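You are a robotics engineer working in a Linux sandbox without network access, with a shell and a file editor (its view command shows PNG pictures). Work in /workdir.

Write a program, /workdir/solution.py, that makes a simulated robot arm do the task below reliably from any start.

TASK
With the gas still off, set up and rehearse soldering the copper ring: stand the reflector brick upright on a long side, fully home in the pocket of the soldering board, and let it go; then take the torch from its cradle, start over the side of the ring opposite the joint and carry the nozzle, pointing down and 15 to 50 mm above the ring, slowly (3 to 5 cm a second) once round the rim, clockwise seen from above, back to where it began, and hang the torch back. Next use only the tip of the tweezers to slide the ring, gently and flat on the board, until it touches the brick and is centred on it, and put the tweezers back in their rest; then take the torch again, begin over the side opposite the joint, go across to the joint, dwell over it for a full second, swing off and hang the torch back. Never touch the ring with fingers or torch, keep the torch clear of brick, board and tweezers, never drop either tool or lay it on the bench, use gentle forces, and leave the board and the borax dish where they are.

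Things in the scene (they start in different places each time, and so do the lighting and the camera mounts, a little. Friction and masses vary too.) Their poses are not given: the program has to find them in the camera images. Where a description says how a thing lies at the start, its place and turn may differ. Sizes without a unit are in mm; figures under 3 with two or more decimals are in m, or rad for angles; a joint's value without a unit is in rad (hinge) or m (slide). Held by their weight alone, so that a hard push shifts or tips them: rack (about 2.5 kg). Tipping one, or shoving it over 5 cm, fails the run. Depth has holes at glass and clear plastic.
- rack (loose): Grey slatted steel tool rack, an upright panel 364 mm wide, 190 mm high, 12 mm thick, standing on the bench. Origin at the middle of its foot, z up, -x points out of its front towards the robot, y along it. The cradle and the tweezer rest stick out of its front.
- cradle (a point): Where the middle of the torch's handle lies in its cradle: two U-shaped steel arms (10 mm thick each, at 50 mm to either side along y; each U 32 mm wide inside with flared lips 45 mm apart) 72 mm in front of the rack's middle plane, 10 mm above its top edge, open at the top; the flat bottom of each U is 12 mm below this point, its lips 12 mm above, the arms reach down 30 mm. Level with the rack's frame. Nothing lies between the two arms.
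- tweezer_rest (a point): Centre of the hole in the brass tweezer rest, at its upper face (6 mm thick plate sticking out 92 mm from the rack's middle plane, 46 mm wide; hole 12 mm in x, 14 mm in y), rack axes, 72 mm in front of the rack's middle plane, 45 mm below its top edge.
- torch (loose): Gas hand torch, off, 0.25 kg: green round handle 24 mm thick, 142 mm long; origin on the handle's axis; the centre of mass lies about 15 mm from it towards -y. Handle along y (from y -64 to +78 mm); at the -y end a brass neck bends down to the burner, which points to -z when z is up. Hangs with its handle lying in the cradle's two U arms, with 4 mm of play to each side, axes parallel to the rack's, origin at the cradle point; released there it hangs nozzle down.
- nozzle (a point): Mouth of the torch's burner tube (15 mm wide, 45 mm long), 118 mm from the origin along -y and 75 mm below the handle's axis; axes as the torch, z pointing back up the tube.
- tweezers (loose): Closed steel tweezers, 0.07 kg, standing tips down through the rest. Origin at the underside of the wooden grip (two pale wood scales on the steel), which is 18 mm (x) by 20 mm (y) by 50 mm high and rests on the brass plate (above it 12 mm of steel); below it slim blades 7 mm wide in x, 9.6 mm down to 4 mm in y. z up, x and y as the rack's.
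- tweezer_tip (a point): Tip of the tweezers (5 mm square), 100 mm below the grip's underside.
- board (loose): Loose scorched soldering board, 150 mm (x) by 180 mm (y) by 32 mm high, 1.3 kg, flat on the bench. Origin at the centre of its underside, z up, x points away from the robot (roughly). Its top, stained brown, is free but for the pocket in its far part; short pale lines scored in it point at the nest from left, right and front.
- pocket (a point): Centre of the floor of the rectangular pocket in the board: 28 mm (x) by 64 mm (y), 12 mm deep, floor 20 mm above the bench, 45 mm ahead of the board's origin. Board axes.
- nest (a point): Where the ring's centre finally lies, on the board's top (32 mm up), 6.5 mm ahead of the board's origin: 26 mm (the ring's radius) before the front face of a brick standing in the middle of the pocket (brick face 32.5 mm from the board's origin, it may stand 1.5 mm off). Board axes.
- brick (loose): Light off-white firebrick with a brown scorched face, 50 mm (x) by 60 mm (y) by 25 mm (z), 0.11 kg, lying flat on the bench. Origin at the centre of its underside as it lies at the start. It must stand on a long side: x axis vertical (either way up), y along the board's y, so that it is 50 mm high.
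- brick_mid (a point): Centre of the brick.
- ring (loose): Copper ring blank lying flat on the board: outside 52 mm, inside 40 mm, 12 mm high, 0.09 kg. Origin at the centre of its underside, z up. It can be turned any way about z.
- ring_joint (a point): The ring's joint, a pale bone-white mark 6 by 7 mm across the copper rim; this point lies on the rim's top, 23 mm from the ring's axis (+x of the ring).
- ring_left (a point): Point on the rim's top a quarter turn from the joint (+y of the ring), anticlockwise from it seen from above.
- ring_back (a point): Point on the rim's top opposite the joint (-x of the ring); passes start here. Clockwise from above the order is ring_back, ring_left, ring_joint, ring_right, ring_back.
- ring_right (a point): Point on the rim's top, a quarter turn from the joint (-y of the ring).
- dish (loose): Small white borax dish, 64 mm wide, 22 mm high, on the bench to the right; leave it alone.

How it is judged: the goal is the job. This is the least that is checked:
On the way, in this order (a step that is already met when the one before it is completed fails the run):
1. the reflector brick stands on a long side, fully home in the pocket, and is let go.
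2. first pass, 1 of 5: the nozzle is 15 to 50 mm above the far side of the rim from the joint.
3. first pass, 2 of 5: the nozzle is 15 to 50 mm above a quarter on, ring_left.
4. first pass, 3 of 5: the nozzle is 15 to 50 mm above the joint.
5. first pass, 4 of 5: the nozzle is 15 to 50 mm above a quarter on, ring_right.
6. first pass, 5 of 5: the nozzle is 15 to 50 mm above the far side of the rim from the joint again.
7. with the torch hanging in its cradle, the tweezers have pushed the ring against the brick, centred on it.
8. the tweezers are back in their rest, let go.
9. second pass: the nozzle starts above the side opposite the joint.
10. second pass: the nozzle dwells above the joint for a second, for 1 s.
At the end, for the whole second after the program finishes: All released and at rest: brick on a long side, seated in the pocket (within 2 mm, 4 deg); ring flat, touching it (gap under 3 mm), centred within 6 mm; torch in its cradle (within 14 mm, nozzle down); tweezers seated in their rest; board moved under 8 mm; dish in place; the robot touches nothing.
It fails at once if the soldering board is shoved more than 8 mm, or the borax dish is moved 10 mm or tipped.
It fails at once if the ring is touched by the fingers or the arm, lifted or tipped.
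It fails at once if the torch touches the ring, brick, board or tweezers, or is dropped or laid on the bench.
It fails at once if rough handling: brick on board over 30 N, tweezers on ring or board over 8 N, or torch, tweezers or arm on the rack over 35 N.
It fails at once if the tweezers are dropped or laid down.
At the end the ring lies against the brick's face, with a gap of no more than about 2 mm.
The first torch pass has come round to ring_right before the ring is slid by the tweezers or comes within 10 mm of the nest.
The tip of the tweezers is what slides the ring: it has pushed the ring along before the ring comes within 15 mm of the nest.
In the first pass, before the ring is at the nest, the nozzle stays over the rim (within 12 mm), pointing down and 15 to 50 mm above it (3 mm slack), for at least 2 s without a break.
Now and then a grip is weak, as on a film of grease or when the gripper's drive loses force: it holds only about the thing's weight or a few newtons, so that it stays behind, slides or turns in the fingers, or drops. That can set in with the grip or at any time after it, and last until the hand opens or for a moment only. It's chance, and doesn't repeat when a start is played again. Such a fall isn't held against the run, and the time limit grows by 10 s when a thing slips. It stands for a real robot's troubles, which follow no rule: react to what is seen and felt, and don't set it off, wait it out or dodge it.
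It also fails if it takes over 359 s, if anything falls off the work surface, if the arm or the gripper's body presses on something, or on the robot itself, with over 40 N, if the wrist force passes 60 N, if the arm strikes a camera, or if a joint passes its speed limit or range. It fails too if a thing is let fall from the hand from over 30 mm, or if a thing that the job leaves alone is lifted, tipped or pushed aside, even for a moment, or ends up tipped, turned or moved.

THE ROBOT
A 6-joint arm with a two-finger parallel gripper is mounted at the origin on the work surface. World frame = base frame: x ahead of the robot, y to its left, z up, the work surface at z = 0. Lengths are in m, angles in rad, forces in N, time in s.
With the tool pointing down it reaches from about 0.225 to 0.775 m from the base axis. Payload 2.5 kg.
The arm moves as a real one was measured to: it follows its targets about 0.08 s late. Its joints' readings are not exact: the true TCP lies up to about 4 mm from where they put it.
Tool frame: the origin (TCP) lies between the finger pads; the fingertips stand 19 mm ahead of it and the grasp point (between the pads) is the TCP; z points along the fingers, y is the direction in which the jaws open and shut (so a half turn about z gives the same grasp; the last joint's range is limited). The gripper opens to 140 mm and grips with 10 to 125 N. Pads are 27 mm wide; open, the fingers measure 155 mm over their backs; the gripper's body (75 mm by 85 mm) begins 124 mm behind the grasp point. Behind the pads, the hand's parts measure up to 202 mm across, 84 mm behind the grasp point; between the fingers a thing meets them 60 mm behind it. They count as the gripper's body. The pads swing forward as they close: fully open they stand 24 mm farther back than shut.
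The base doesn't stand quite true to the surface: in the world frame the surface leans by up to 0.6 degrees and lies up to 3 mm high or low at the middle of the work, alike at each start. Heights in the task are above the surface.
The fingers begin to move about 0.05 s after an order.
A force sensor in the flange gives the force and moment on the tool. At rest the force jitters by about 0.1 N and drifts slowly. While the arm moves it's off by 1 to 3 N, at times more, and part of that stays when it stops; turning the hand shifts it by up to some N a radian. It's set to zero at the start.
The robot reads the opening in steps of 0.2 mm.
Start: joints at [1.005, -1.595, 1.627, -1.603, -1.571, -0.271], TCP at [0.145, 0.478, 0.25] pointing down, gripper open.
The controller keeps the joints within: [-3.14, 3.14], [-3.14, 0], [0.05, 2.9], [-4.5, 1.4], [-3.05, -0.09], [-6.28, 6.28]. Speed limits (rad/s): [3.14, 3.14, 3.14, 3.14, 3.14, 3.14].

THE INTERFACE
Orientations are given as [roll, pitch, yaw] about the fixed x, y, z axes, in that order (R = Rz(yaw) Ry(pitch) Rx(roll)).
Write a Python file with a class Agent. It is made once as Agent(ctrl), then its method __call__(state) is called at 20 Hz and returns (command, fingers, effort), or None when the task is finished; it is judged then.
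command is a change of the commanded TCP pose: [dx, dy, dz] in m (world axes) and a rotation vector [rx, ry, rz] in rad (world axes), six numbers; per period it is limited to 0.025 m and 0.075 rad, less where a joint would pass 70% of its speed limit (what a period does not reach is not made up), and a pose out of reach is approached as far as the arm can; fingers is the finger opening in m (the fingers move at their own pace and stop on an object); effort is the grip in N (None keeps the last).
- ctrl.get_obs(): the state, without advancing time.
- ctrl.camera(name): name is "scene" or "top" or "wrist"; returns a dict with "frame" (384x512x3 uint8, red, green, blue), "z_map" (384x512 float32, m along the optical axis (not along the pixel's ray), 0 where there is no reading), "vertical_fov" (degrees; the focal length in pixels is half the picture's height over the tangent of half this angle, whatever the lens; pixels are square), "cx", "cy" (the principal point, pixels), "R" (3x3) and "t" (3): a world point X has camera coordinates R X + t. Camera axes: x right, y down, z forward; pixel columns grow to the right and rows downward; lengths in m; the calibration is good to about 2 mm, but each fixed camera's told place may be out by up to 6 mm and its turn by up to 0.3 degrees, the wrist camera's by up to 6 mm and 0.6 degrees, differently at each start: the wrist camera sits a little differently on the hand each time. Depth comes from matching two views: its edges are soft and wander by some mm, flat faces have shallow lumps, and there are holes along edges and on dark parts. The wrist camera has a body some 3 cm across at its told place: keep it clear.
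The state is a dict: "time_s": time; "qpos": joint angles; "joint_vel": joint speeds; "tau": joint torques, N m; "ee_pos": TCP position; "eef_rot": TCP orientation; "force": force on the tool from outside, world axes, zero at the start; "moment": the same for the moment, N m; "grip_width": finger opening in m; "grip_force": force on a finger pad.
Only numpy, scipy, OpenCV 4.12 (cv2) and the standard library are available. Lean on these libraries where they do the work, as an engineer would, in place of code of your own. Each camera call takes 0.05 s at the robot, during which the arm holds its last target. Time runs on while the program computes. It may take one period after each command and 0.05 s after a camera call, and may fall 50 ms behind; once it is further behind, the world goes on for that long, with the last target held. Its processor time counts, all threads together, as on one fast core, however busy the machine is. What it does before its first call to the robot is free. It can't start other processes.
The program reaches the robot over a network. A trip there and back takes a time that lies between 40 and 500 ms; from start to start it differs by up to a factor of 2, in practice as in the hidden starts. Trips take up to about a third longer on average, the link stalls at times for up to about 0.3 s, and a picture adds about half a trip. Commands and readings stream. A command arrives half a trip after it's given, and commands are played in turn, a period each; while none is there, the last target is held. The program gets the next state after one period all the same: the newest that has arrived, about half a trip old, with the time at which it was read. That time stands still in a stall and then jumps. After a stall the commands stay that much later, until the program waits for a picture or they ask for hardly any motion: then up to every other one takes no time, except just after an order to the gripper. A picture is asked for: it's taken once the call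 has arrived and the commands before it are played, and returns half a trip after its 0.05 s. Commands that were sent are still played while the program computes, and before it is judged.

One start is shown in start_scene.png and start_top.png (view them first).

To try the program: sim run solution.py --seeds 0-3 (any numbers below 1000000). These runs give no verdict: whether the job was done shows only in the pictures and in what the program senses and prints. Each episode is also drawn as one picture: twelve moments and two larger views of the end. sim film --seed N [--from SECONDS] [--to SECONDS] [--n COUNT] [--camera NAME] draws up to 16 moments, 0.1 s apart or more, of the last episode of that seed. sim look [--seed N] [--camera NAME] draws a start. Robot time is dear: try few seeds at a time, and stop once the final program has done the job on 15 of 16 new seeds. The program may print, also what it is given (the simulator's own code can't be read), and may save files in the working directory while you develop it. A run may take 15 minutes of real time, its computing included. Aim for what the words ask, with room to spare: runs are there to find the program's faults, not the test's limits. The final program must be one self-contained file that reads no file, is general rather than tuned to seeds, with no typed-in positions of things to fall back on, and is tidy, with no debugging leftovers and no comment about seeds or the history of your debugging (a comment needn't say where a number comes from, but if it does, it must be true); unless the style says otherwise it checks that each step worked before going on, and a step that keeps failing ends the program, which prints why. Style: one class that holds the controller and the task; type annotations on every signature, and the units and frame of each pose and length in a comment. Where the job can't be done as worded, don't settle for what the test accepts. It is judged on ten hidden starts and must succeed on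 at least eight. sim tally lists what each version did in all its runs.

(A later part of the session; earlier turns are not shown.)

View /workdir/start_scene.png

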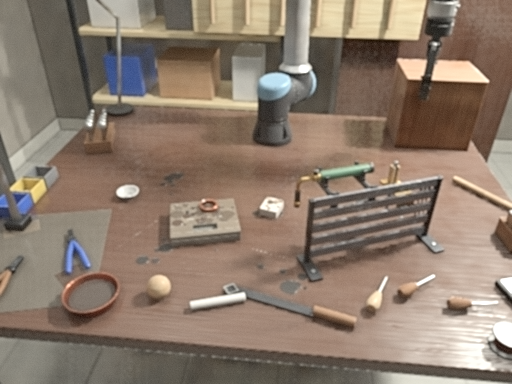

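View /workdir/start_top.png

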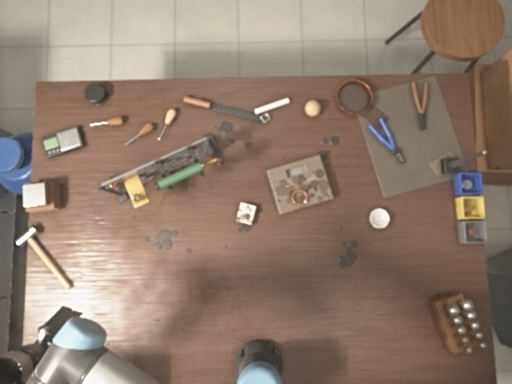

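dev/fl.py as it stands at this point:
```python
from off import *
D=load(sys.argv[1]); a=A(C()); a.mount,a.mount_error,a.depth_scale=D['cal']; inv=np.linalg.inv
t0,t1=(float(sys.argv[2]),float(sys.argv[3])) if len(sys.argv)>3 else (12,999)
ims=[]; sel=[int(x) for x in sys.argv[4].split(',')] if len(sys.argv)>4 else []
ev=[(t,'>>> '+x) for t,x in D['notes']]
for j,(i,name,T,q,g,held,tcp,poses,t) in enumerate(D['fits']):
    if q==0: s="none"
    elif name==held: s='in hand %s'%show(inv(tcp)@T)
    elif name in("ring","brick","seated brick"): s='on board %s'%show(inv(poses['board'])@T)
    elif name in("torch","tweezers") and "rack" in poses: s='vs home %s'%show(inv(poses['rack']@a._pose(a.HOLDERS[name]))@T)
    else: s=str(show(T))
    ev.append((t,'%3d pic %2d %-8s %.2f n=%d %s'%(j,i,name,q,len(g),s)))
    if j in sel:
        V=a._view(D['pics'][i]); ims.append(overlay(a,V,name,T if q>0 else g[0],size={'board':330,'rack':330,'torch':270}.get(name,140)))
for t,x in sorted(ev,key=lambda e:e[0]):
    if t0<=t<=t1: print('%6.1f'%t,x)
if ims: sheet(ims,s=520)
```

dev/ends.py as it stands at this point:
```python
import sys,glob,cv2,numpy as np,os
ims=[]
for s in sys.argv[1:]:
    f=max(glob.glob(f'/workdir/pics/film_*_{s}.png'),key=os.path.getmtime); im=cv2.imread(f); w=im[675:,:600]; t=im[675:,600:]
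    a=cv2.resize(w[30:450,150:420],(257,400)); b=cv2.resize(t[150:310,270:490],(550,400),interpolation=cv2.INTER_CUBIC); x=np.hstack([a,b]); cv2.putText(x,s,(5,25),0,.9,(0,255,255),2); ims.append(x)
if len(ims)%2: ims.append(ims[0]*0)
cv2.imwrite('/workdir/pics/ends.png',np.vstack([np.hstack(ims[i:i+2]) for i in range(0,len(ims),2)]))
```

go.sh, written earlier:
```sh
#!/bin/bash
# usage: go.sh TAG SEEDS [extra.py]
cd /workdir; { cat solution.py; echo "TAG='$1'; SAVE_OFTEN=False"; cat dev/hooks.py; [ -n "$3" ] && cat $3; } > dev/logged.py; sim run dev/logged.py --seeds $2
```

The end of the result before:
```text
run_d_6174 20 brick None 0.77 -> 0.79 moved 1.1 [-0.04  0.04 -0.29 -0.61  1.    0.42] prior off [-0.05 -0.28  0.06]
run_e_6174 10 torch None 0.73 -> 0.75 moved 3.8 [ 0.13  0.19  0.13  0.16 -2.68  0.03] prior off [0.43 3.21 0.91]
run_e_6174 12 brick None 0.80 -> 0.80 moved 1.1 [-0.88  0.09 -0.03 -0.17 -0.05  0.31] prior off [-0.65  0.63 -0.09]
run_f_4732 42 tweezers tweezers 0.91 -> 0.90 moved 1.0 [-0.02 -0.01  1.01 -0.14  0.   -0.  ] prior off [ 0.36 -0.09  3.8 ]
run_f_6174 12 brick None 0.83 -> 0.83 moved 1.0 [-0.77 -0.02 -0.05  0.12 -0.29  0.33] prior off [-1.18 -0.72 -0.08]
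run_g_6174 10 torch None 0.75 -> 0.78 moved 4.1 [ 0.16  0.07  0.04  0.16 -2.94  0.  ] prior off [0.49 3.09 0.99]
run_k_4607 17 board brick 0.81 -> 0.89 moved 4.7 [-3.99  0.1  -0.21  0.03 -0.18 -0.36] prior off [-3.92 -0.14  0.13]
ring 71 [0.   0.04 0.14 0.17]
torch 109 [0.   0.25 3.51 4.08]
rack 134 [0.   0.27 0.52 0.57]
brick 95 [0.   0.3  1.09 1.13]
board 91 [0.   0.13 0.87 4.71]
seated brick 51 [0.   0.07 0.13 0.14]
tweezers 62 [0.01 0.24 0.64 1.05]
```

```bash
cd /workdir/dev && cat > stop.py <<'E'

_Logged=Agent
class Agent(_Logged):
    POCKET_AIMS=[(x+.0025,y) for x,y in _Logged.POCKET_AIMS]
    def _say(s,t):
        super()._say(t)
        if t=='seat the brick: done': s.steps=iter(())
E
cd ..; dev/go.sh l 121 dev/stop.py; cd dev;  python fl.py run_l_4607 30 125; cd ..; awk 'length>120{print NR": "length}' solution.py; md5sum solution.py
```

```text
seed 121: ran (54.33 s, 0.69 s of it while the program computed)
  peaks (forces smoothed over 0.04 s; joint_speed as a share of its limit): {'wrist_N': 11.34, 'joint_speed': 0.37}
  printed:
    key 4607
    [ 17.4 s] survey the bench: done
    [ 41.6 s] the brick stopped 12 mm short of the pocket's floor
    [ 52.6 s] seat the brick: done
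seed 121 drawn, picture: /workdir/pics/film_144_121.png
1 run
  36.6  14 pic  8 brick    0.93 n=2 in hand [  0.28  -0.28  20.6  180.    47.96  -0.  ]
  36.6  15 pic  8 board    0.90 n=1 [ 513.85 -198.59    0.63    0.24    0.68   -0.13]
  38.5  16 pic  9 brick    0.94 n=2 in hand [  0.33  -0.2   20.68 180.    47.9   -0.  ]
  38.5  17 pic  9 board    0.93 n=1 [ 513.9  -198.42    0.49    0.23    0.69   -0.14]
  41.6 >>> the brick stopped 12 mm short of the pocket's floor
  43.3  18 pic 10 brick    0.95 n=2 in hand [  0.29  -0.22  20.72 180.    48.12  -0.  ]
  43.3  19 pic 10 board    0.93 n=1 [ 513.85 -198.56    0.56    0.19    0.88   -0.13]
  52.6 >>> seat the brick: done
  52.6  20 pic 11 board    0.95 n=1 [ 513.13 -199.82    1.22   -0.08    0.76    0.14]
  52.6  21 pic 11 seated brick 0.92 n=1 on board [44.66 -0.19 44.84  0.    0.    0.04]
  52.6  22 pic 11 ring     0.97 n=1 on board [-28.07  -9.85  31.67   0.     0.    -0.  ]
477dd7b2d664cee3a8e40cedffd1b59f  solution.py
```

```bash
cd /workdir; sim run solution.py --seeds 122-125; python dev/ends.py 122 123 124 125
```

View /workdir/pics/ends.png

```text
seed 122: ran (155.69 s, 1.73 s of it while the program computed)
  peaks (forces smoothed over 0.04 s; joint_speed as a share of its limit): {'wrist_N': 10.9, 'joint_speed': 0.55}
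  printed:
    [ 14.7 s] survey the bench: done
    [ 41.4 s] seat the brick: done
    [ 60.5 s] first pass: done
    [ 72.3 s] hang the torch: done
    [100.6 s] slide the ring: done
    [119.1 s] put the tweezers back: done
    [142.1 s] second pass: done
    [154.1 s] hang the torch again: done
    [154.1 s] finished
seed 123: ran (162.24 s, 1.96 s of it while the program computed)
  peaks (forces smoothed over 0.04 s; joint_speed as a share of its limit): {'wrist_N': 11.49, 'joint_speed': 0.48}
  printed:
    [ 15.1 s] survey the bench: done
    [ 42.4 s] seat the brick: done
    [ 62.9 s] first pass: done
    [ 75.8 s] hang the torch: done
    [104.1 s] slide the ring: done
    [123.5 s] put the tweezers back: done
    [148.3 s] second pass: done
    [160.7 s] hang the torch again: done
    [160.7 s] finished
seed 124: ran (173.81 s, 2.34 s of it while the program computed)
  peaks (forces smoothed over 0.04 s; joint_speed as a share of its limit): {'wrist_N': 10.74, 'joint_speed': 0.45}
  printed:
    [ 16.2 s] survey the bench: done
    [ 45.4 s] seat the brick: done
    [ 67.9 s] first pass: done
    [ 81.5 s] hang the torch: done
    [111.7 s] slide the ring: done
    [131.9 s] put the tweezers back: done
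    [158.2 s] second pass: done
    [172.2 s] hang the torch again: done
    [172.2 s] finished
seed 125: ran (170.04 s, 1.57 s of it while the program computed)
  peaks (forces smoothed over 0.04 s; joint_speed as a share of its limit): {'wrist_N': 9.7, 'joint_speed': 0.51}
  printed:
    [ 16.6 s] survey the bench: done
    [ 46.0 s] seat the brick: done
    [ 67.0 s] first pass: done
    [ 79.9 s] hang the torch: done
    [111.0 s] slide the ring: done
    [130.8 s] put the tweezers back: done
    [155.9 s] second pass: done
    [168.4 s] hang the torch again: done
    [168.4 s] finished
seed 122 drawn, picture: /workdir/pics/film_148_122.png
seed 123 drawn, picture: /workdir/pics/film_148_123.png
seed 124 drawn, picture: /workdir/pics/film_148_124.png
seed 125 drawn, picture: /workdir/pics/film_148_125.png
4 run
```

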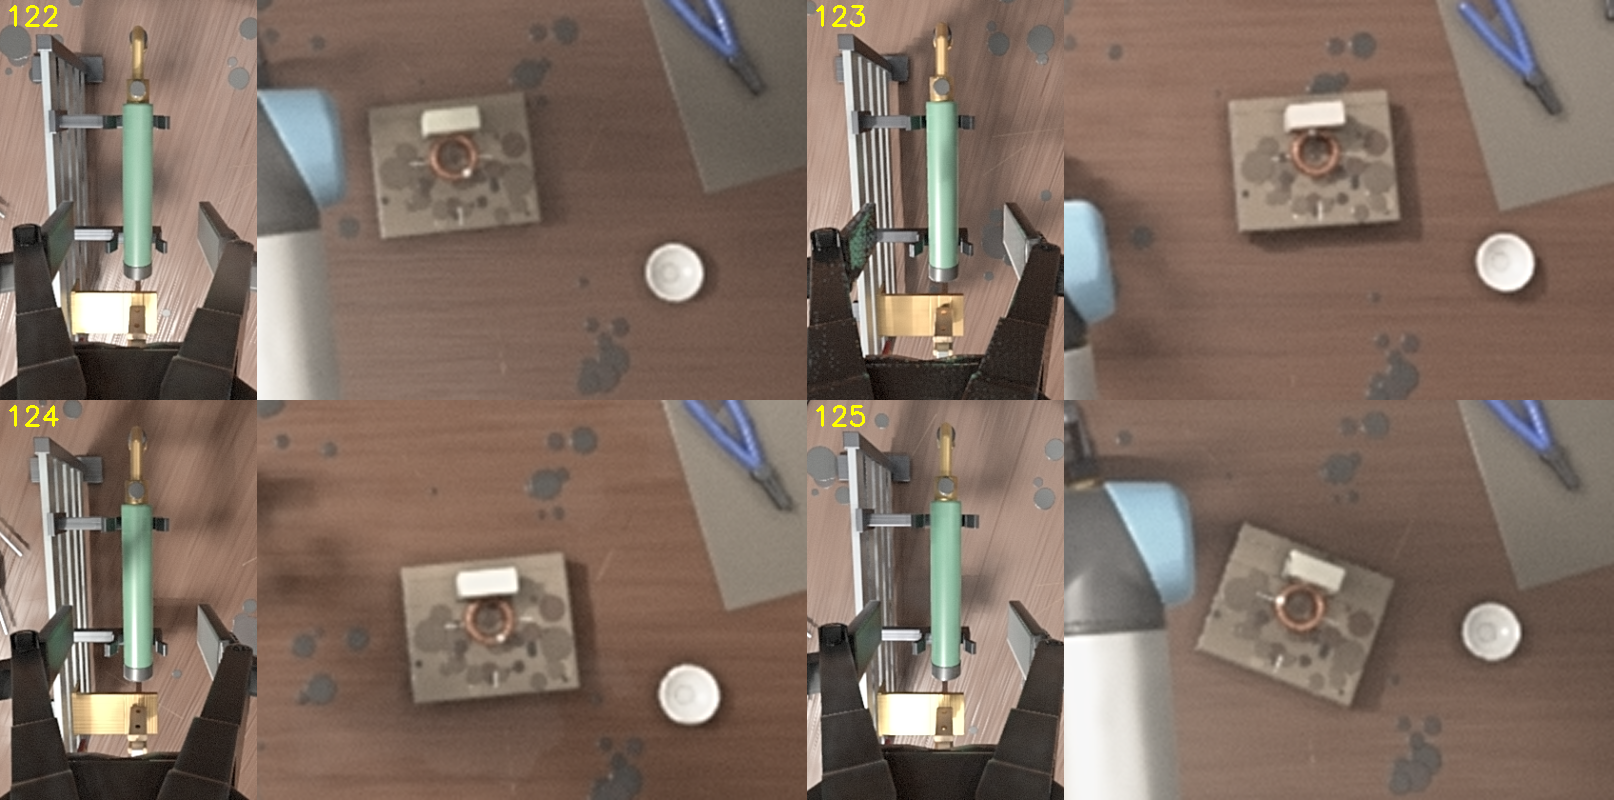

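```bash
cd /workdir; sim run solution.py --seeds 126-129; python dev/ends.py 126 127 128 129; sim film --seed 122 --from 54.2 --to 59.2 --n 8 --camera wrist; sim film --seed 123 --from 142.6 --to 147.6 --n 8 --camera wrist; python - <<'E'
import cv2,glob,os,numpy as np
r=[]
for s in (122,123):
    im=cv2.imread(max(glob.glob(f'/workdir/pics/part_*_{s}.png'),key=os.path.getmtime)); h=im.shape[0]//2; w=im.shape[1]//4
    t=[im[j*h:(j+1)*h,i*w:(i+1)*w] for j in range(2) for i in range(4)]
    r+= [np.hstack([cv2.resize(x[0:int(h*.45),int(w*.3):int(w*.66)],(400,375),interpolation=cv2.INTER_CUBIC) for x in t[k:k+4]]) for k in (0,4)]
cv2.imwrite('/workdir/pics/a.png',np.vstack(r))
E
```

View /workdir/pics/ends.png

View /workdir/pics/a.png

```text
seed 126: ran (170.34 s, 1.7 s of it while the program computed)
  peaks (forces smoothed over 0.04 s; joint_speed as a share of its limit): {'wrist_N': 10.16, 'joint_speed': 0.48}
  printed:
    [ 16.5 s] survey the bench: done
    [ 44.4 s] seat the brick: done
    [ 65.9 s] first pass: done
    [ 78.8 s] hang the torch: done
    [109.9 s] slide the ring: done
    [130.0 s] put the tweezers back: done
    [156.0 s] second pass: done
    [168.7 s] hang the torch again: done
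    [168.7 s] finished
seed 127: ran (155.89 s, 1.54 s of it while the program computed)
  peaks (forces smoothed over 0.04 s; joint_speed as a share of its limit): {'wrist_N': 8.23, 'joint_speed': 0.48}
  printed:
    [ 14.8 s] survey the bench: done
    [ 42.5 s] seat the brick: done
    [ 61.6 s] first pass: done
    [ 73.6 s] hang the torch: done
    [101.2 s] slide the ring: done
    [119.8 s] put the tweezers back: done
    [142.6 s] second pass: done
    [154.3 s] hang the torch again: done
    [154.3 s] finished
seed 128: ran (176.06 s, 1.47 s of it while the program computed)
  peaks (forces smoothed over 0.04 s; joint_speed as a share of its limit): {'wrist_N': 8.69, 'joint_speed': 0.46}
  printed:
    [ 15.6 s] survey the bench: done
    [ 27.3 s] seat the brick: the grip on the brick went weak
    [ 58.2 s] seat the brick: done
    [ 78.1 s] first pass: done
    [ 90.7 s] hang the torch: done
    [118.9 s] slide the ring: done
    [138.2 s] put the tweezers back: done
    [162.3 s] second pass: done
    [174.4 s] hang the torch again: done
    [174.4 s] finished
seed 129: ran (206.48 s, 2.76 s of it while the program computed)
  peaks (forces smoothed over 0.04 s; joint_speed as a share of its limit): {'wrist_N': 12.04, 'joint_speed': 0.54}
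  printed:
    [ 16.5 s] survey the bench: done
    [ 29.1 s] seat the brick: the grip on the brick went weak
    [ 29.8 s] the brick left the hand
    [ 59.9 s] seat the brick: done
    [ 70.0 s] first pass: the grip on the torch went weak
    [102.0 s] first pass: done
    [115.8 s] hang the torch: done
    [146.1 s] slide the ring: done
    [166.0 s] put the tweezers back: done
    [191.9 s] second pass: done
    [204.8 s] hang the torch again: done
    [204.8 s] finished
seed 126 drawn, picture: /workdir/pics/film_152_126.png
seed 127 drawn, picture: /workdir/pics/film_152_127.png
seed 128 drawn, picture: /workdir/pics/film_152_128.png
seed 129 drawn, picture: /workdir/pics/film_152_129.png
4 run
picture: /workdir/pics/part_5_122.png
picture: /workdir/pics/part_6_123.png
```

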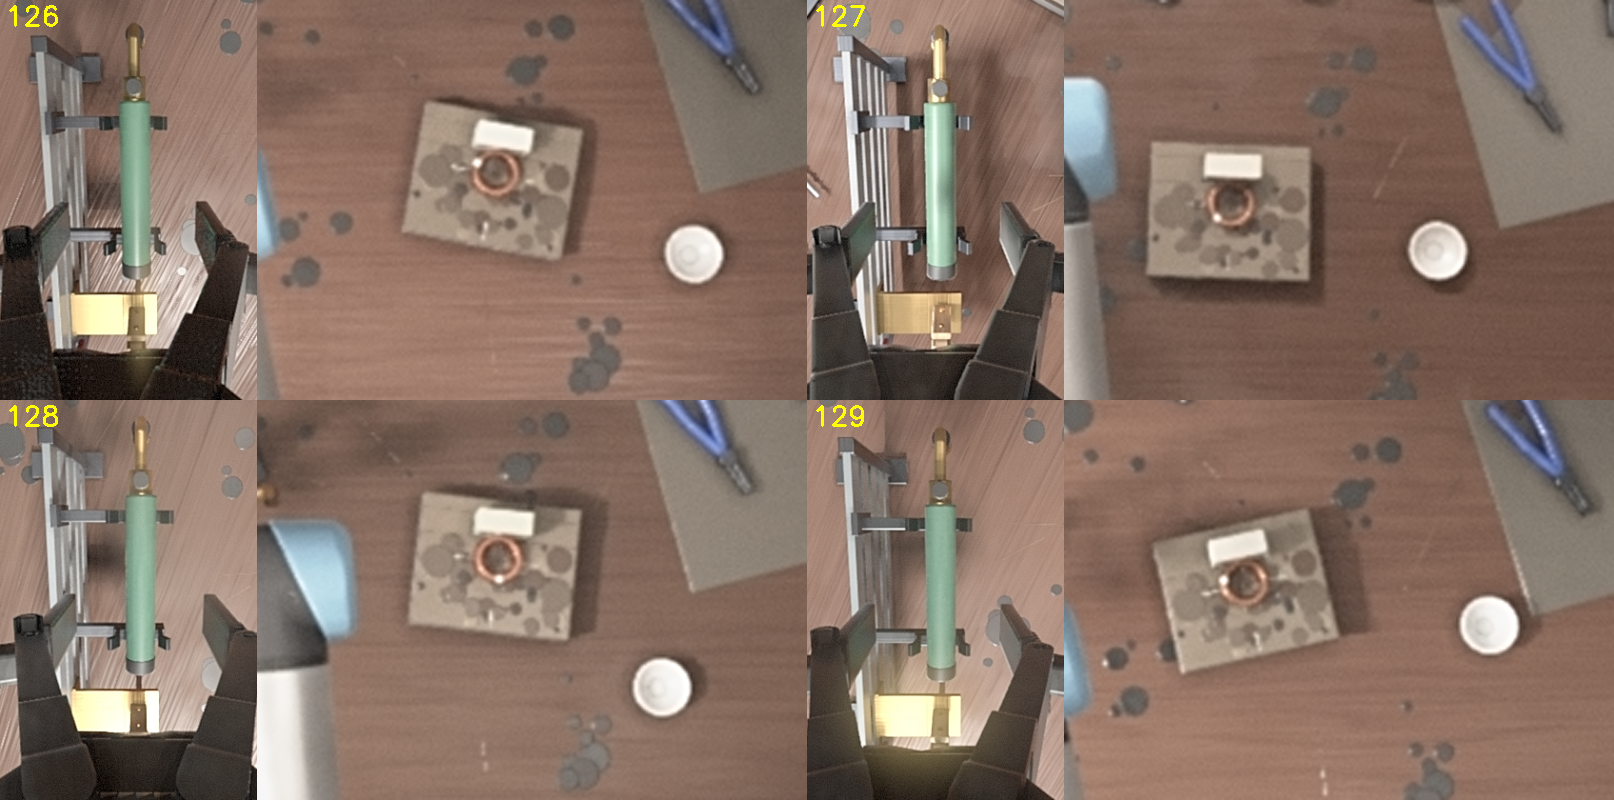

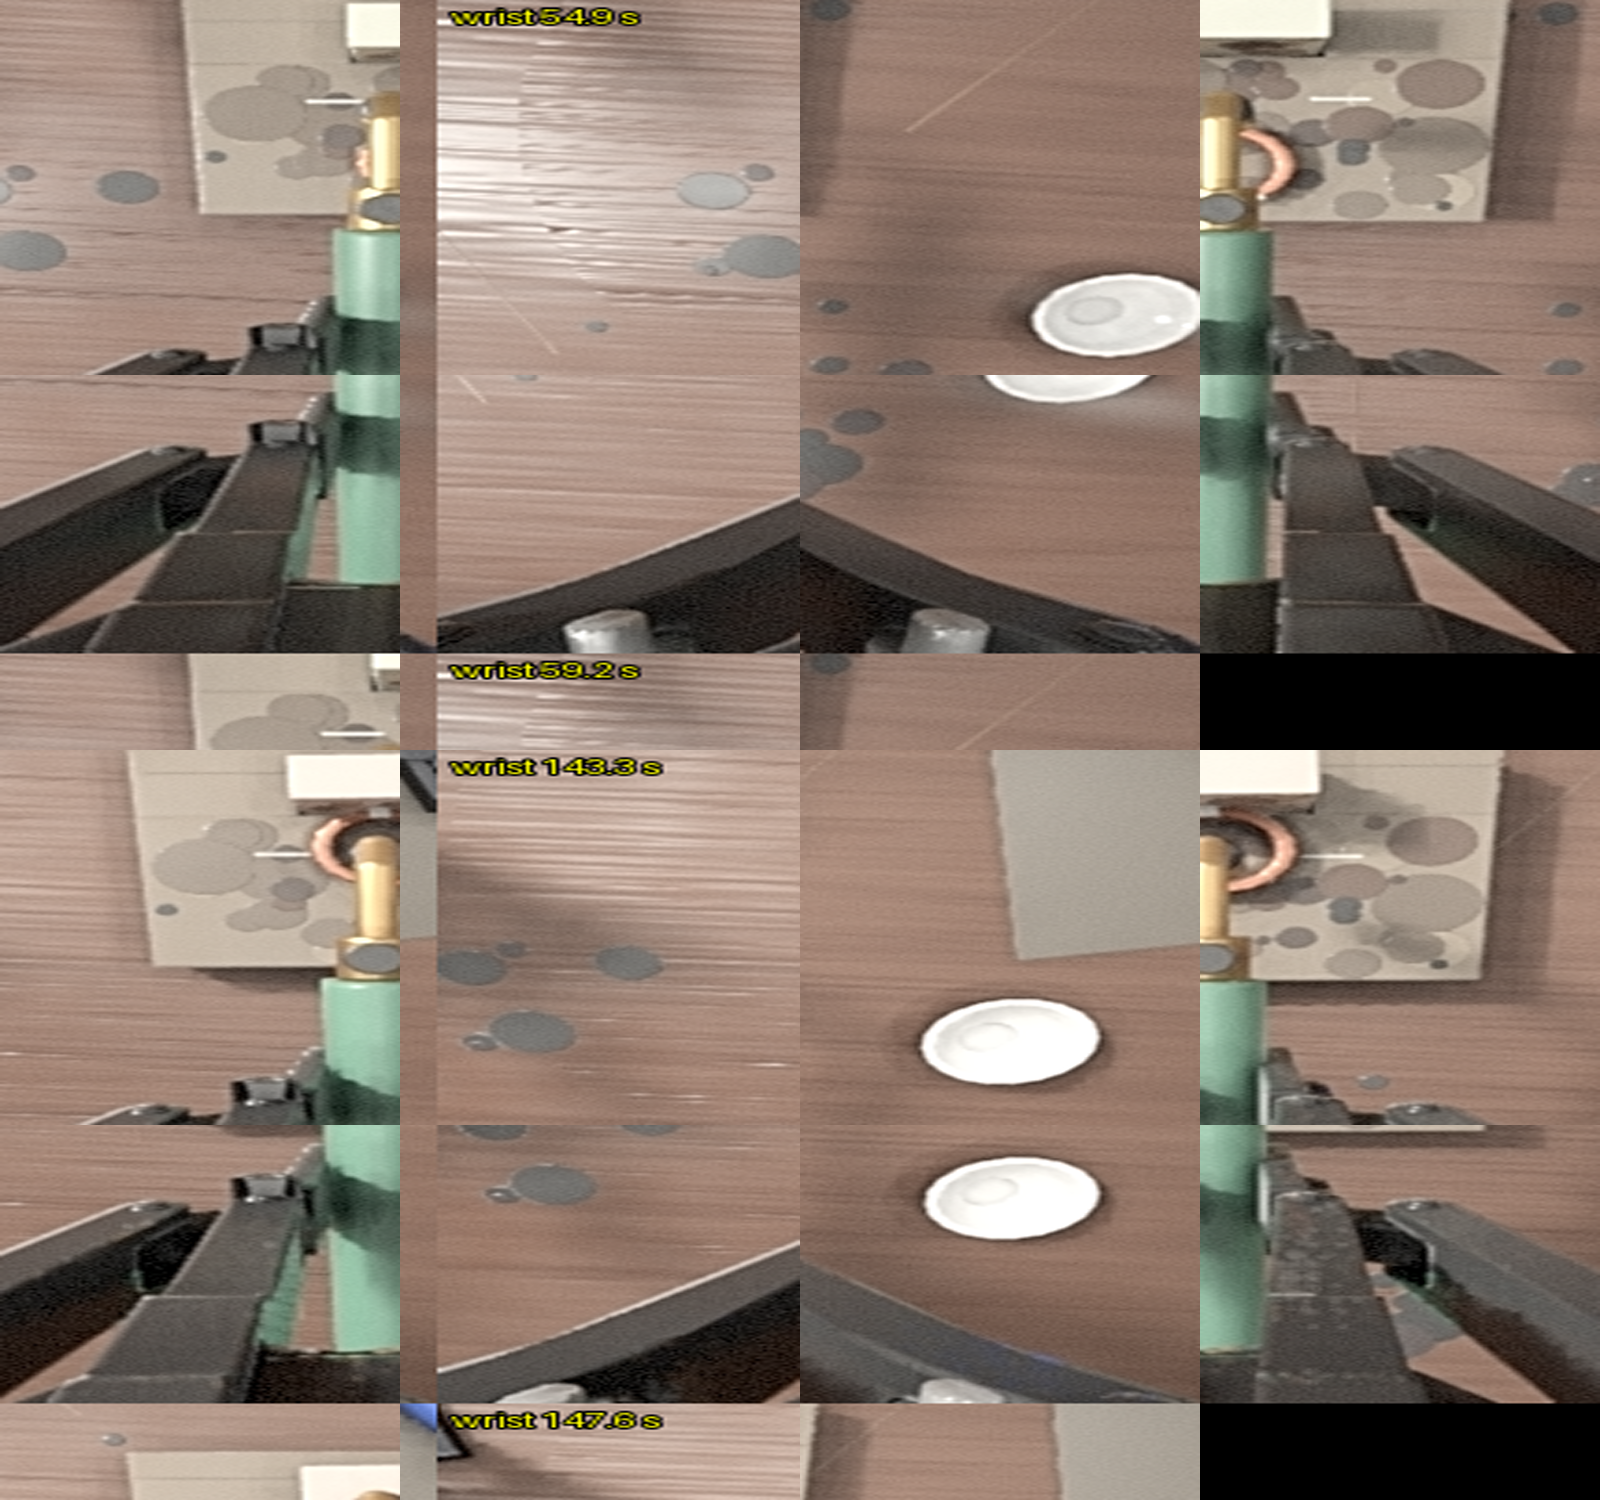

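```bash
cd /workdir; md5sum solution.py; python - <<'E'
import cv2,glob,os,numpy as np
r=[]
for s in (122,123):
    im=cv2.imread(max(glob.glob(f'/workdir/pics/part_*_{s}.png'),key=os.path.getmtime)); h=im.shape[0]//3; w=im.shape[1]//3
    t=[im[j*h:(j+1)*h,i*w:(i+1)*w] for j in range(3) for i in range(3)][:8]
    c=[cv2.resize(x[0:int(h*.42),int(w*.32):int(w*.64)],(360,354),interpolation=cv2.INTER_CUBIC) for x in t]
    r+=[np.hstack(c[:4]),np.hstack(c[4:])]
cv2.imwrite('/workdir/pics/a.png',np.vstack(r))
E
sim run solution.py --seeds 130-133; python dev/ends.py 130 131 132 133
```

View /workdir/pics/a.png

View /workdir/pics/ends.png

```text
477dd7b2d664cee3a8e40cedffd1b59f  solution.py
seed 130: ran (174.34 s, 1.48 s of it while the program computed)
  peaks (forces smoothed over 0.04 s; joint_speed as a share of its limit): {'wrist_N': 10.88, 'joint_speed': 0.5}
  printed:
    [ 17.2 s] survey the bench: done
    [ 46.1 s] seat the brick: done
    [ 68.0 s] first pass: done
    [ 81.9 s] hang the torch: done
    [112.8 s] slide the ring: done
    [133.1 s] put the tweezers back: done
    [159.5 s] second pass: done
    [172.7 s] hang the torch again: done
    [172.7 s] finished
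seed 131: ran (174.27 s, 1.39 s of it while the program computed)
  peaks (forces smoothed over 0.04 s; joint_speed as a share of its limit): {'wrist_N': 7.59, 'joint_speed': 0.49}
  printed:
    [ 17.1 s] survey the bench: done
    [ 47.0 s] seat the brick: done
    [ 68.7 s] first pass: done
    [ 82.4 s] hang the torch: done
    [113.1 s] slide the ring: done
    [133.3 s] put the tweezers back: done
    [159.1 s] second pass: done
    [172.5 s] hang the torch again: done
    [172.5 s] finished
seed 132: ran (166.63 s, 1.88 s of it while the program computed)
  peaks (forces smoothed over 0.04 s; joint_speed as a share of its limit): {'wrist_N': 11.51, 'joint_speed': 0.45}
  printed:
    [ 16.0 s] survey the bench: done
    [ 44.5 s] seat the brick: done
    [ 65.3 s] first pass: done
    [ 78.1 s] hang the torch: done
    [107.5 s] slide the ring: done
    [127.3 s] put the tweezers back: done
    [152.3 s] second pass: done
    [165.0 s] hang the torch again: done
    [165.0 s] finished
seed 133: ran (170.88 s, 1.78 s of it while the program computed)
  peaks (forces smoothed over 0.04 s; joint_speed as a share of its limit): {'wrist_N': 11.21, 'joint_speed': 0.43}
  printed:
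    [ 16.1 s] survey the bench: done
    [ 46.1 s] seat the brick: done
    [ 67.8 s] first pass: done
    [ 81.2 s] hang the torch: done
    [110.8 s] slide the ring: done
    [130.5 s] put the tweezers back: done
    [156.2 s] second pass: done
    [169.3 s] hang the torch again: done
    [169.3 s] finished
seed 130 drawn, picture: /workdir/pics/film_156_130.png
seed 131 drawn, picture: /workdir/pics/film_156_131.png
seed 132 drawn, picture: /workdir/pics/film_156_132.png
seed 133 drawn, picture: /workdir/pics/film_156_133.png
4 run
```

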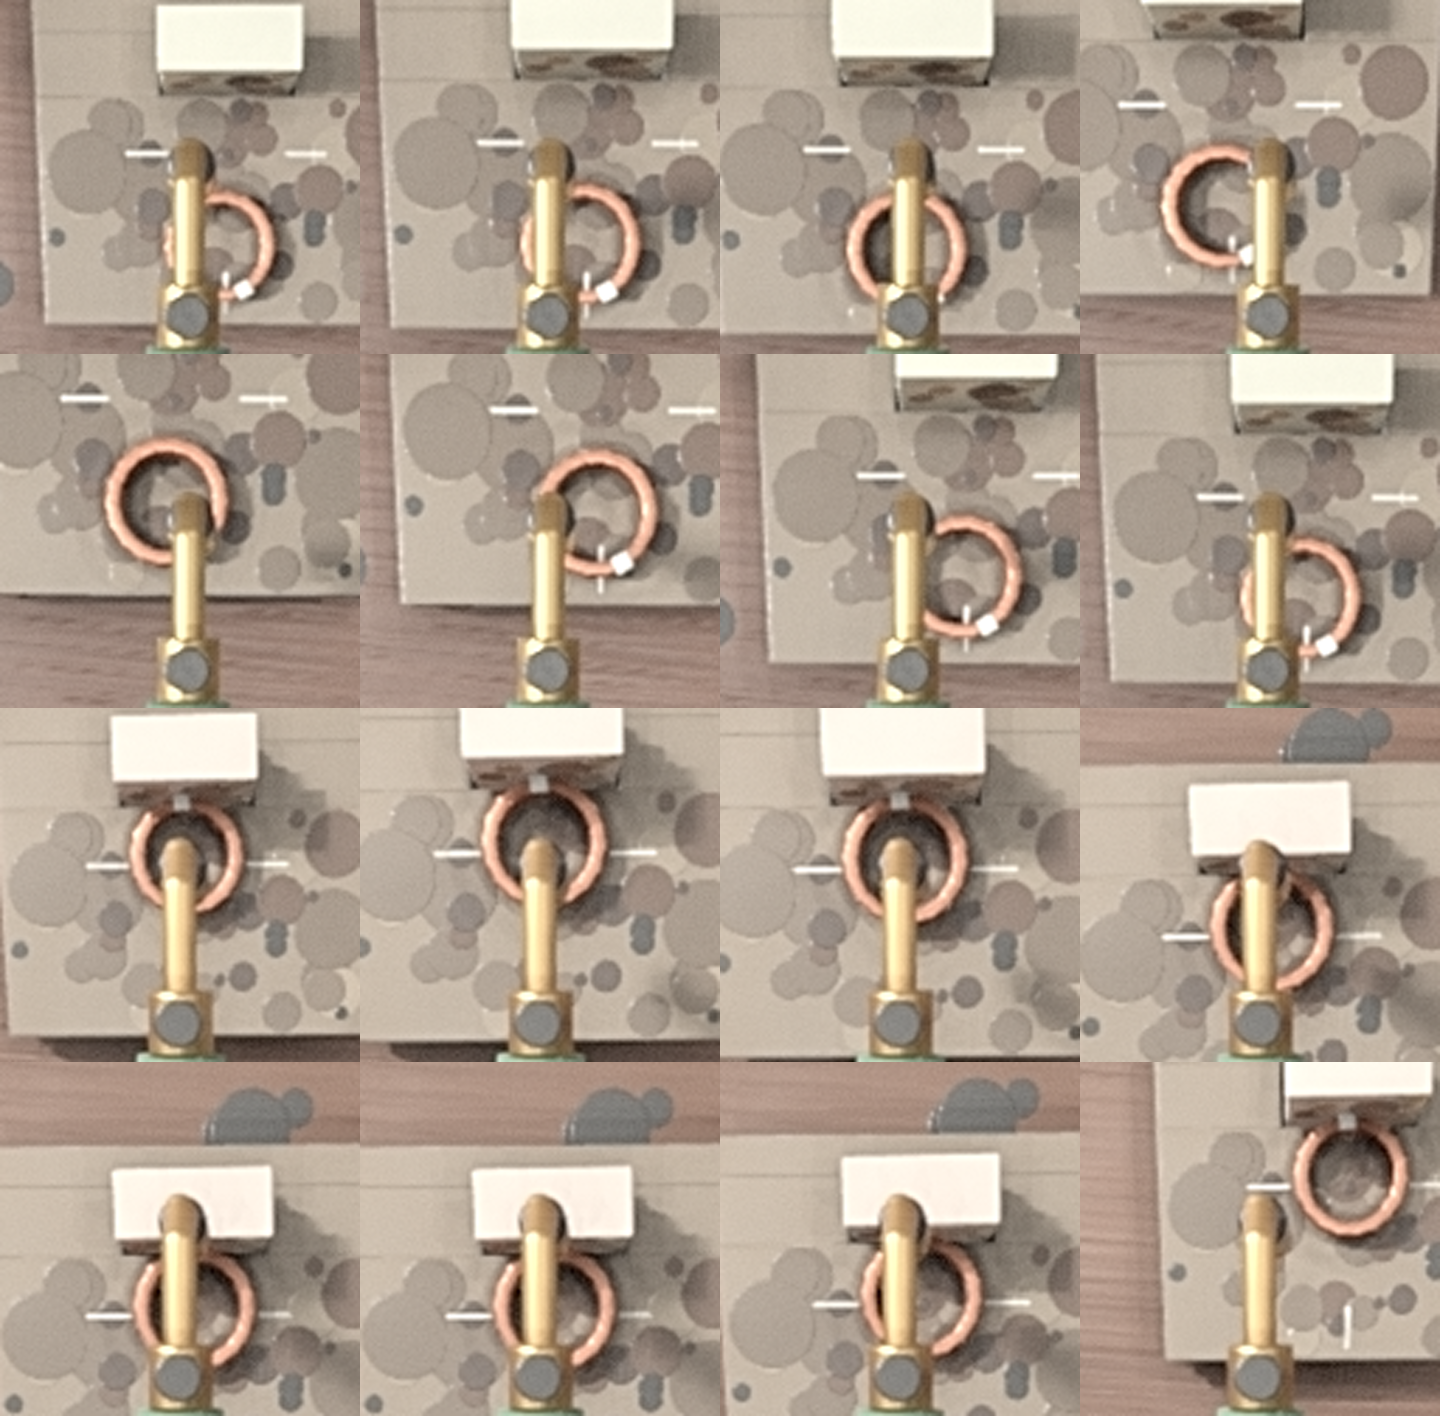

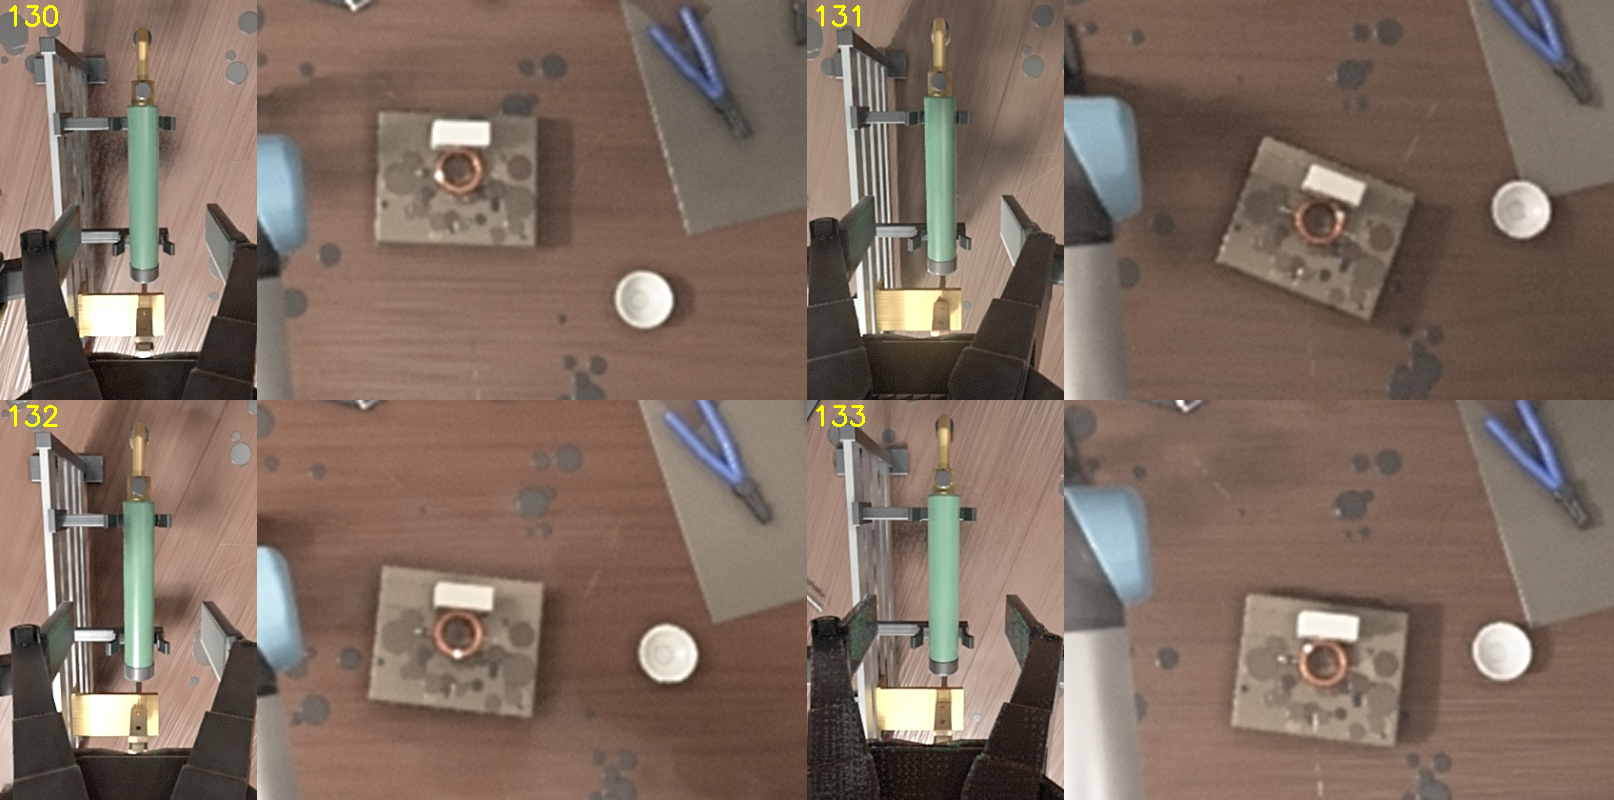

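```bash
cd /workdir; sim run solution.py --seeds 134-137; python dev/ends.py 134 135 136 137; sim film --seed 129 --from 27.5 --to 31 --n 12 --camera wrist
```

View /workdir/pics/ends.png

```text
seed 134: ran (156.68 s, 1.54 s of it while the program computed)
  peaks (forces smoothed over 0.04 s; joint_speed as a share of its limit): {'wrist_N': 8.88, 'joint_speed': 0.52}
  printed:
    [ 14.9 s] survey the bench: done
    [ 42.7 s] seat the brick: done
    [ 61.9 s] first pass: done
    [ 73.9 s] hang the torch: done
    [102.2 s] slide the ring: done
    [120.9 s] put the tweezers back: done
    [143.6 s] second pass: done
    [155.2 s] hang the torch again: done
    [155.2 s] finished
seed 135: ran (178.99 s, 1.4 s of it while the program computed)
  peaks (forces smoothed over 0.04 s; joint_speed as a share of its limit): {'wrist_N': 10.99, 'joint_speed': 0.45}
  printed:
    [ 17.7 s] survey the bench: done
    [ 48.3 s] seat the brick: done
    [ 71.0 s] first pass: done
    [ 84.9 s] hang the torch: done
    [116.0 s] slide the ring: done
    [136.7 s] put the tweezers back: done
    [164.0 s] second pass: done
    [177.3 s] hang the torch again: done
    [177.3 s] finished
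seed 136: ran (159.09 s, 1.72 s of it while the program computed)
  peaks (forces smoothed over 0.04 s; joint_speed as a share of its limit): {'wrist_N': 11.51, 'joint_speed': 0.54}
  printed:
    [ 15.2 s] survey the bench: done
    [ 43.0 s] seat the brick: done
    [ 62.5 s] first pass: done
    [ 74.5 s] hang the torch: done
    [102.7 s] slide the ring: done
    [121.8 s] put the tweezers back: done
    [145.2 s] second pass: done
    [157.5 s] hang the torch again: done
    [157.5 s] finished
seed 137: ran (168.92 s, 1.48 s of it while the program computed)
  peaks (forces smoothed over 0.04 s; joint_speed as a share of its limit): {'wrist_N': 7.19, 'joint_speed': 0.46}
  printed:
    [ 16.1 s] survey the bench: done
    [ 45.1 s] seat the brick: done
    [ 66.4 s] first pass: done
    [ 79.5 s] hang the torch: done
    [109.1 s] slide the ring: done
    [129.2 s] put the tweezers back: done
    [154.6 s] second pass: done
    [167.3 s] hang the torch again: done
    [167.3 s] finished
seed 134 drawn, picture: /workdir/pics/film_160_134.png
seed 135 drawn, picture: /workdir/pics/film_160_135.png
seed 136 drawn, picture: /workdir/pics/film_160_136.png
seed 137 drawn, picture: /workdir/pics/film_160_137.png
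4 run
picture: /workdir/pics/part_7_129.png
```

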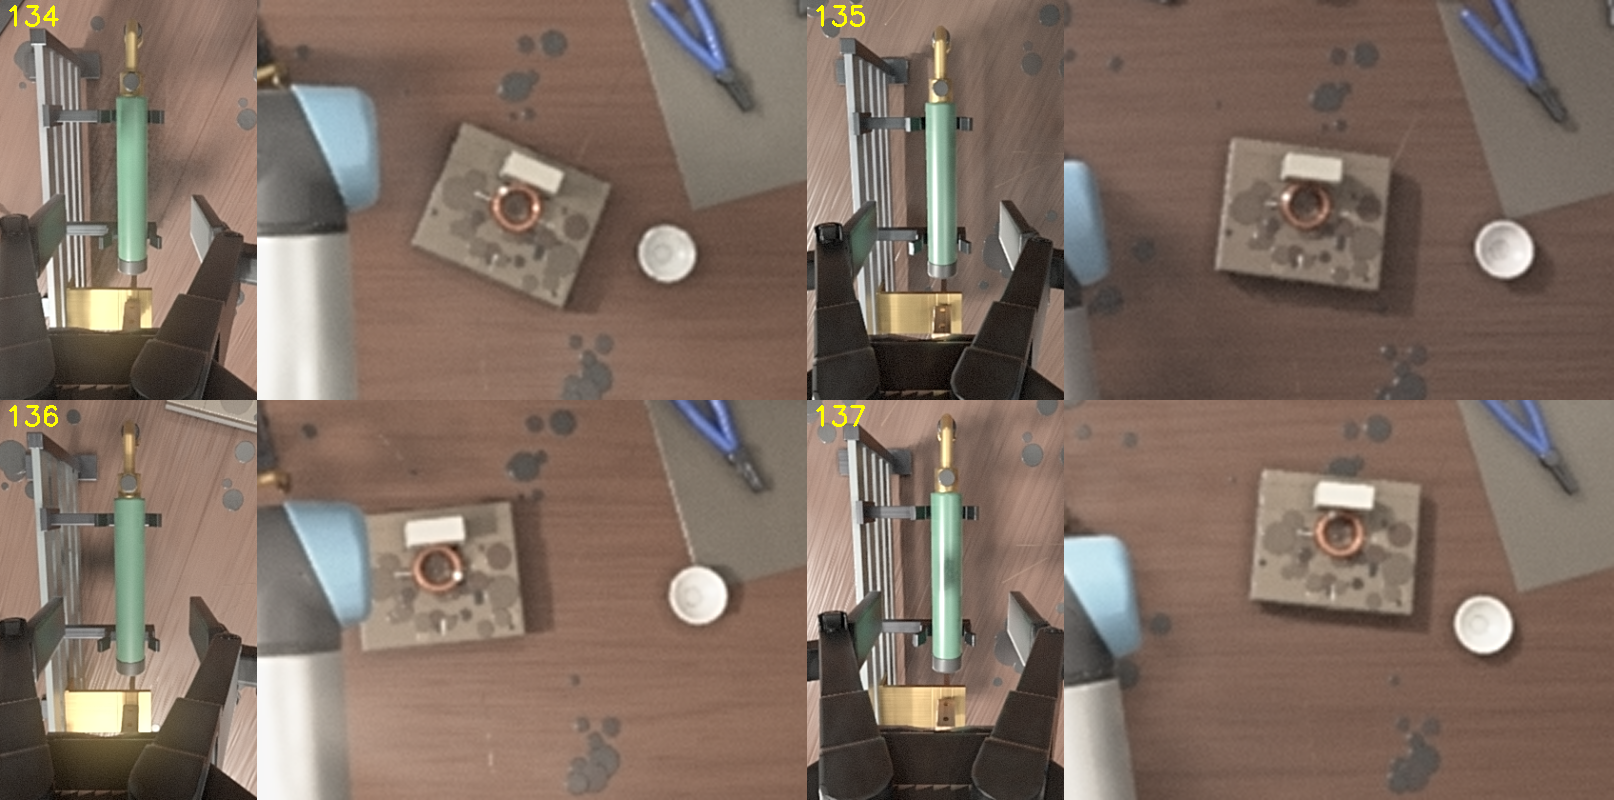

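View /workdir/pics/part_7_129.png

```bash
cd /workdir; sim tally | cut -c1-260 | tail -40; md5sum solution.py; wc -l solution.py; python - <<'E'
import ast,re
src=open('/workdir/solution.py').read(); t=ast.parse(src)
print('classes',[n.name for n in ast.walk(t) if isinstance(n,ast.ClassDef)])
for n in ast.walk(t):
    if isinstance(n,ast.FunctionDef):
        if n.returns is None or any(a.annotation is None for a in n.args.args if a.arg!='self'): print('UNANNOTATED',n.name)
        if len(re.findall(r'\b'+n.name+r'\b',src))<2 and not n.name.startswith('__'): print('UNUSED',n.name)
print(re.findall(r'(?i)seed|debug|todo|\bopen\(|pickle',src), max(map(len,src.splitlines())))
E
```

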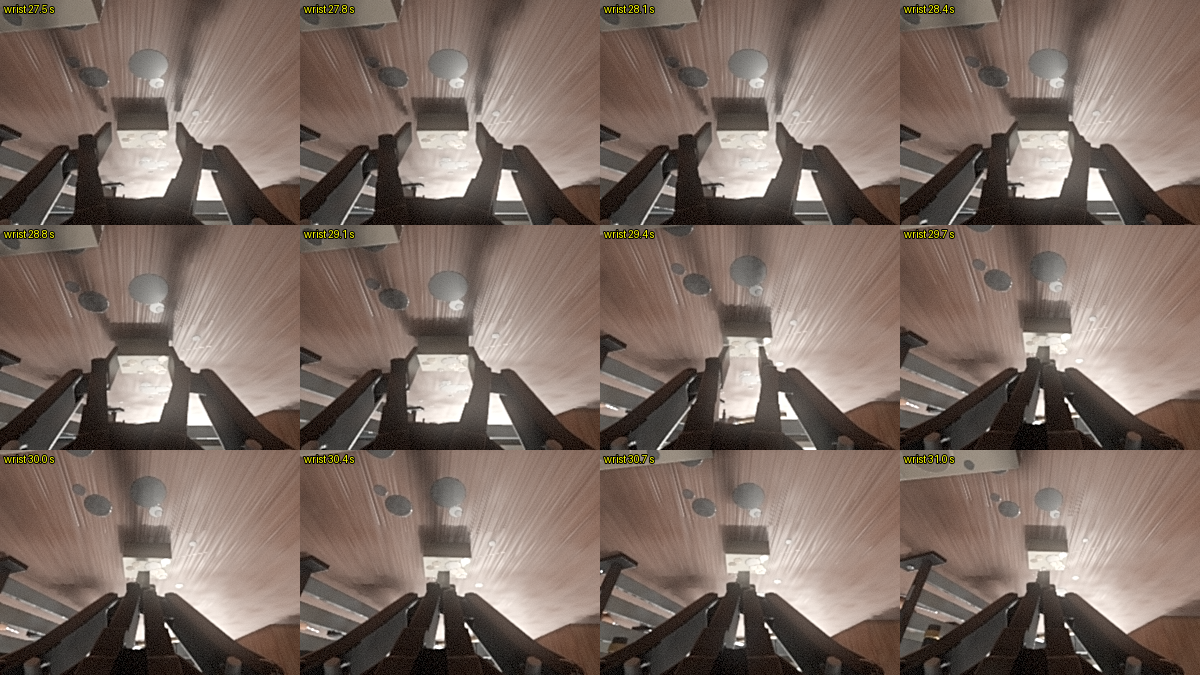

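```text
versions 1-9: 32 runs
version 10, dev/logged.py: 2 runs, on seeds 0,2; peak wrist force 17 N, highest fall 46 mm, largest shift of a thing to be left alone 0 mm
version 11, solution.py: 4 runs, on seeds 100-103; peak wrist force 13 N, highest fall 0 mm, largest shift of a thing to be left alone 0 mm
version 12, dev/logged.py: 1 runs, on seeds 103; peak wrist force 8 N, highest fall 0 mm, largest shift of a thing to be left alone 0 mm
version 13, solution.py: 4 runs, on seeds 104-107; peak wrist force 16 N, highest fall 0 mm, largest shift of a thing to be left alone 0 mm
version 14, dev/logged.py: 1 runs, on seeds 104; peak wrist force 12 N, highest fall 0 mm, largest shift of a thing to be left alone 0 mm
version 15, solution.py: 8 runs, on seeds 104,108-114; peak wrist force 13 N, highest fall 0 mm, largest shift of a thing to be left alone 0 mm
version 16, dev/logged.py: 2 runs, on seeds 113-114; peak wrist force 7 N, highest fall 0 mm, largest shift of a thing to be left alone 0 mm
version 17, dev/snap.py: 80 runs, on seeds 200-279; peak wrist force 0 N, highest fall 0 mm, largest shift of a thing to be left alone 0 mm
version 18, solution.py: 8 runs, on seeds 113,115-121; peak wrist force 14 N, highest fall 0 mm, largest shift of a thing to be left alone 0 mm
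version 19, dev/logged.py: 1 runs, on seeds 121; peak wrist force 10 N, highest fall 0 mm, largest shift of a thing to be left alone 0 mm
version 20, dev/logged.py: 1 runs, on seeds 121; peak wrist force 11 N, highest fall 0 mm, largest shift of a thing to be left alone 0 mm
version 21, solution.py as it stands: 16 runs, on seeds 122-137; peak wrist force 12 N, highest fall 0 mm, largest shift of a thing to be left alone 0 mm
477dd7b2d664cee3a8e40cedffd1b59f  solution.py
1285 solution.py
classes ['Agent']
[] 120
```

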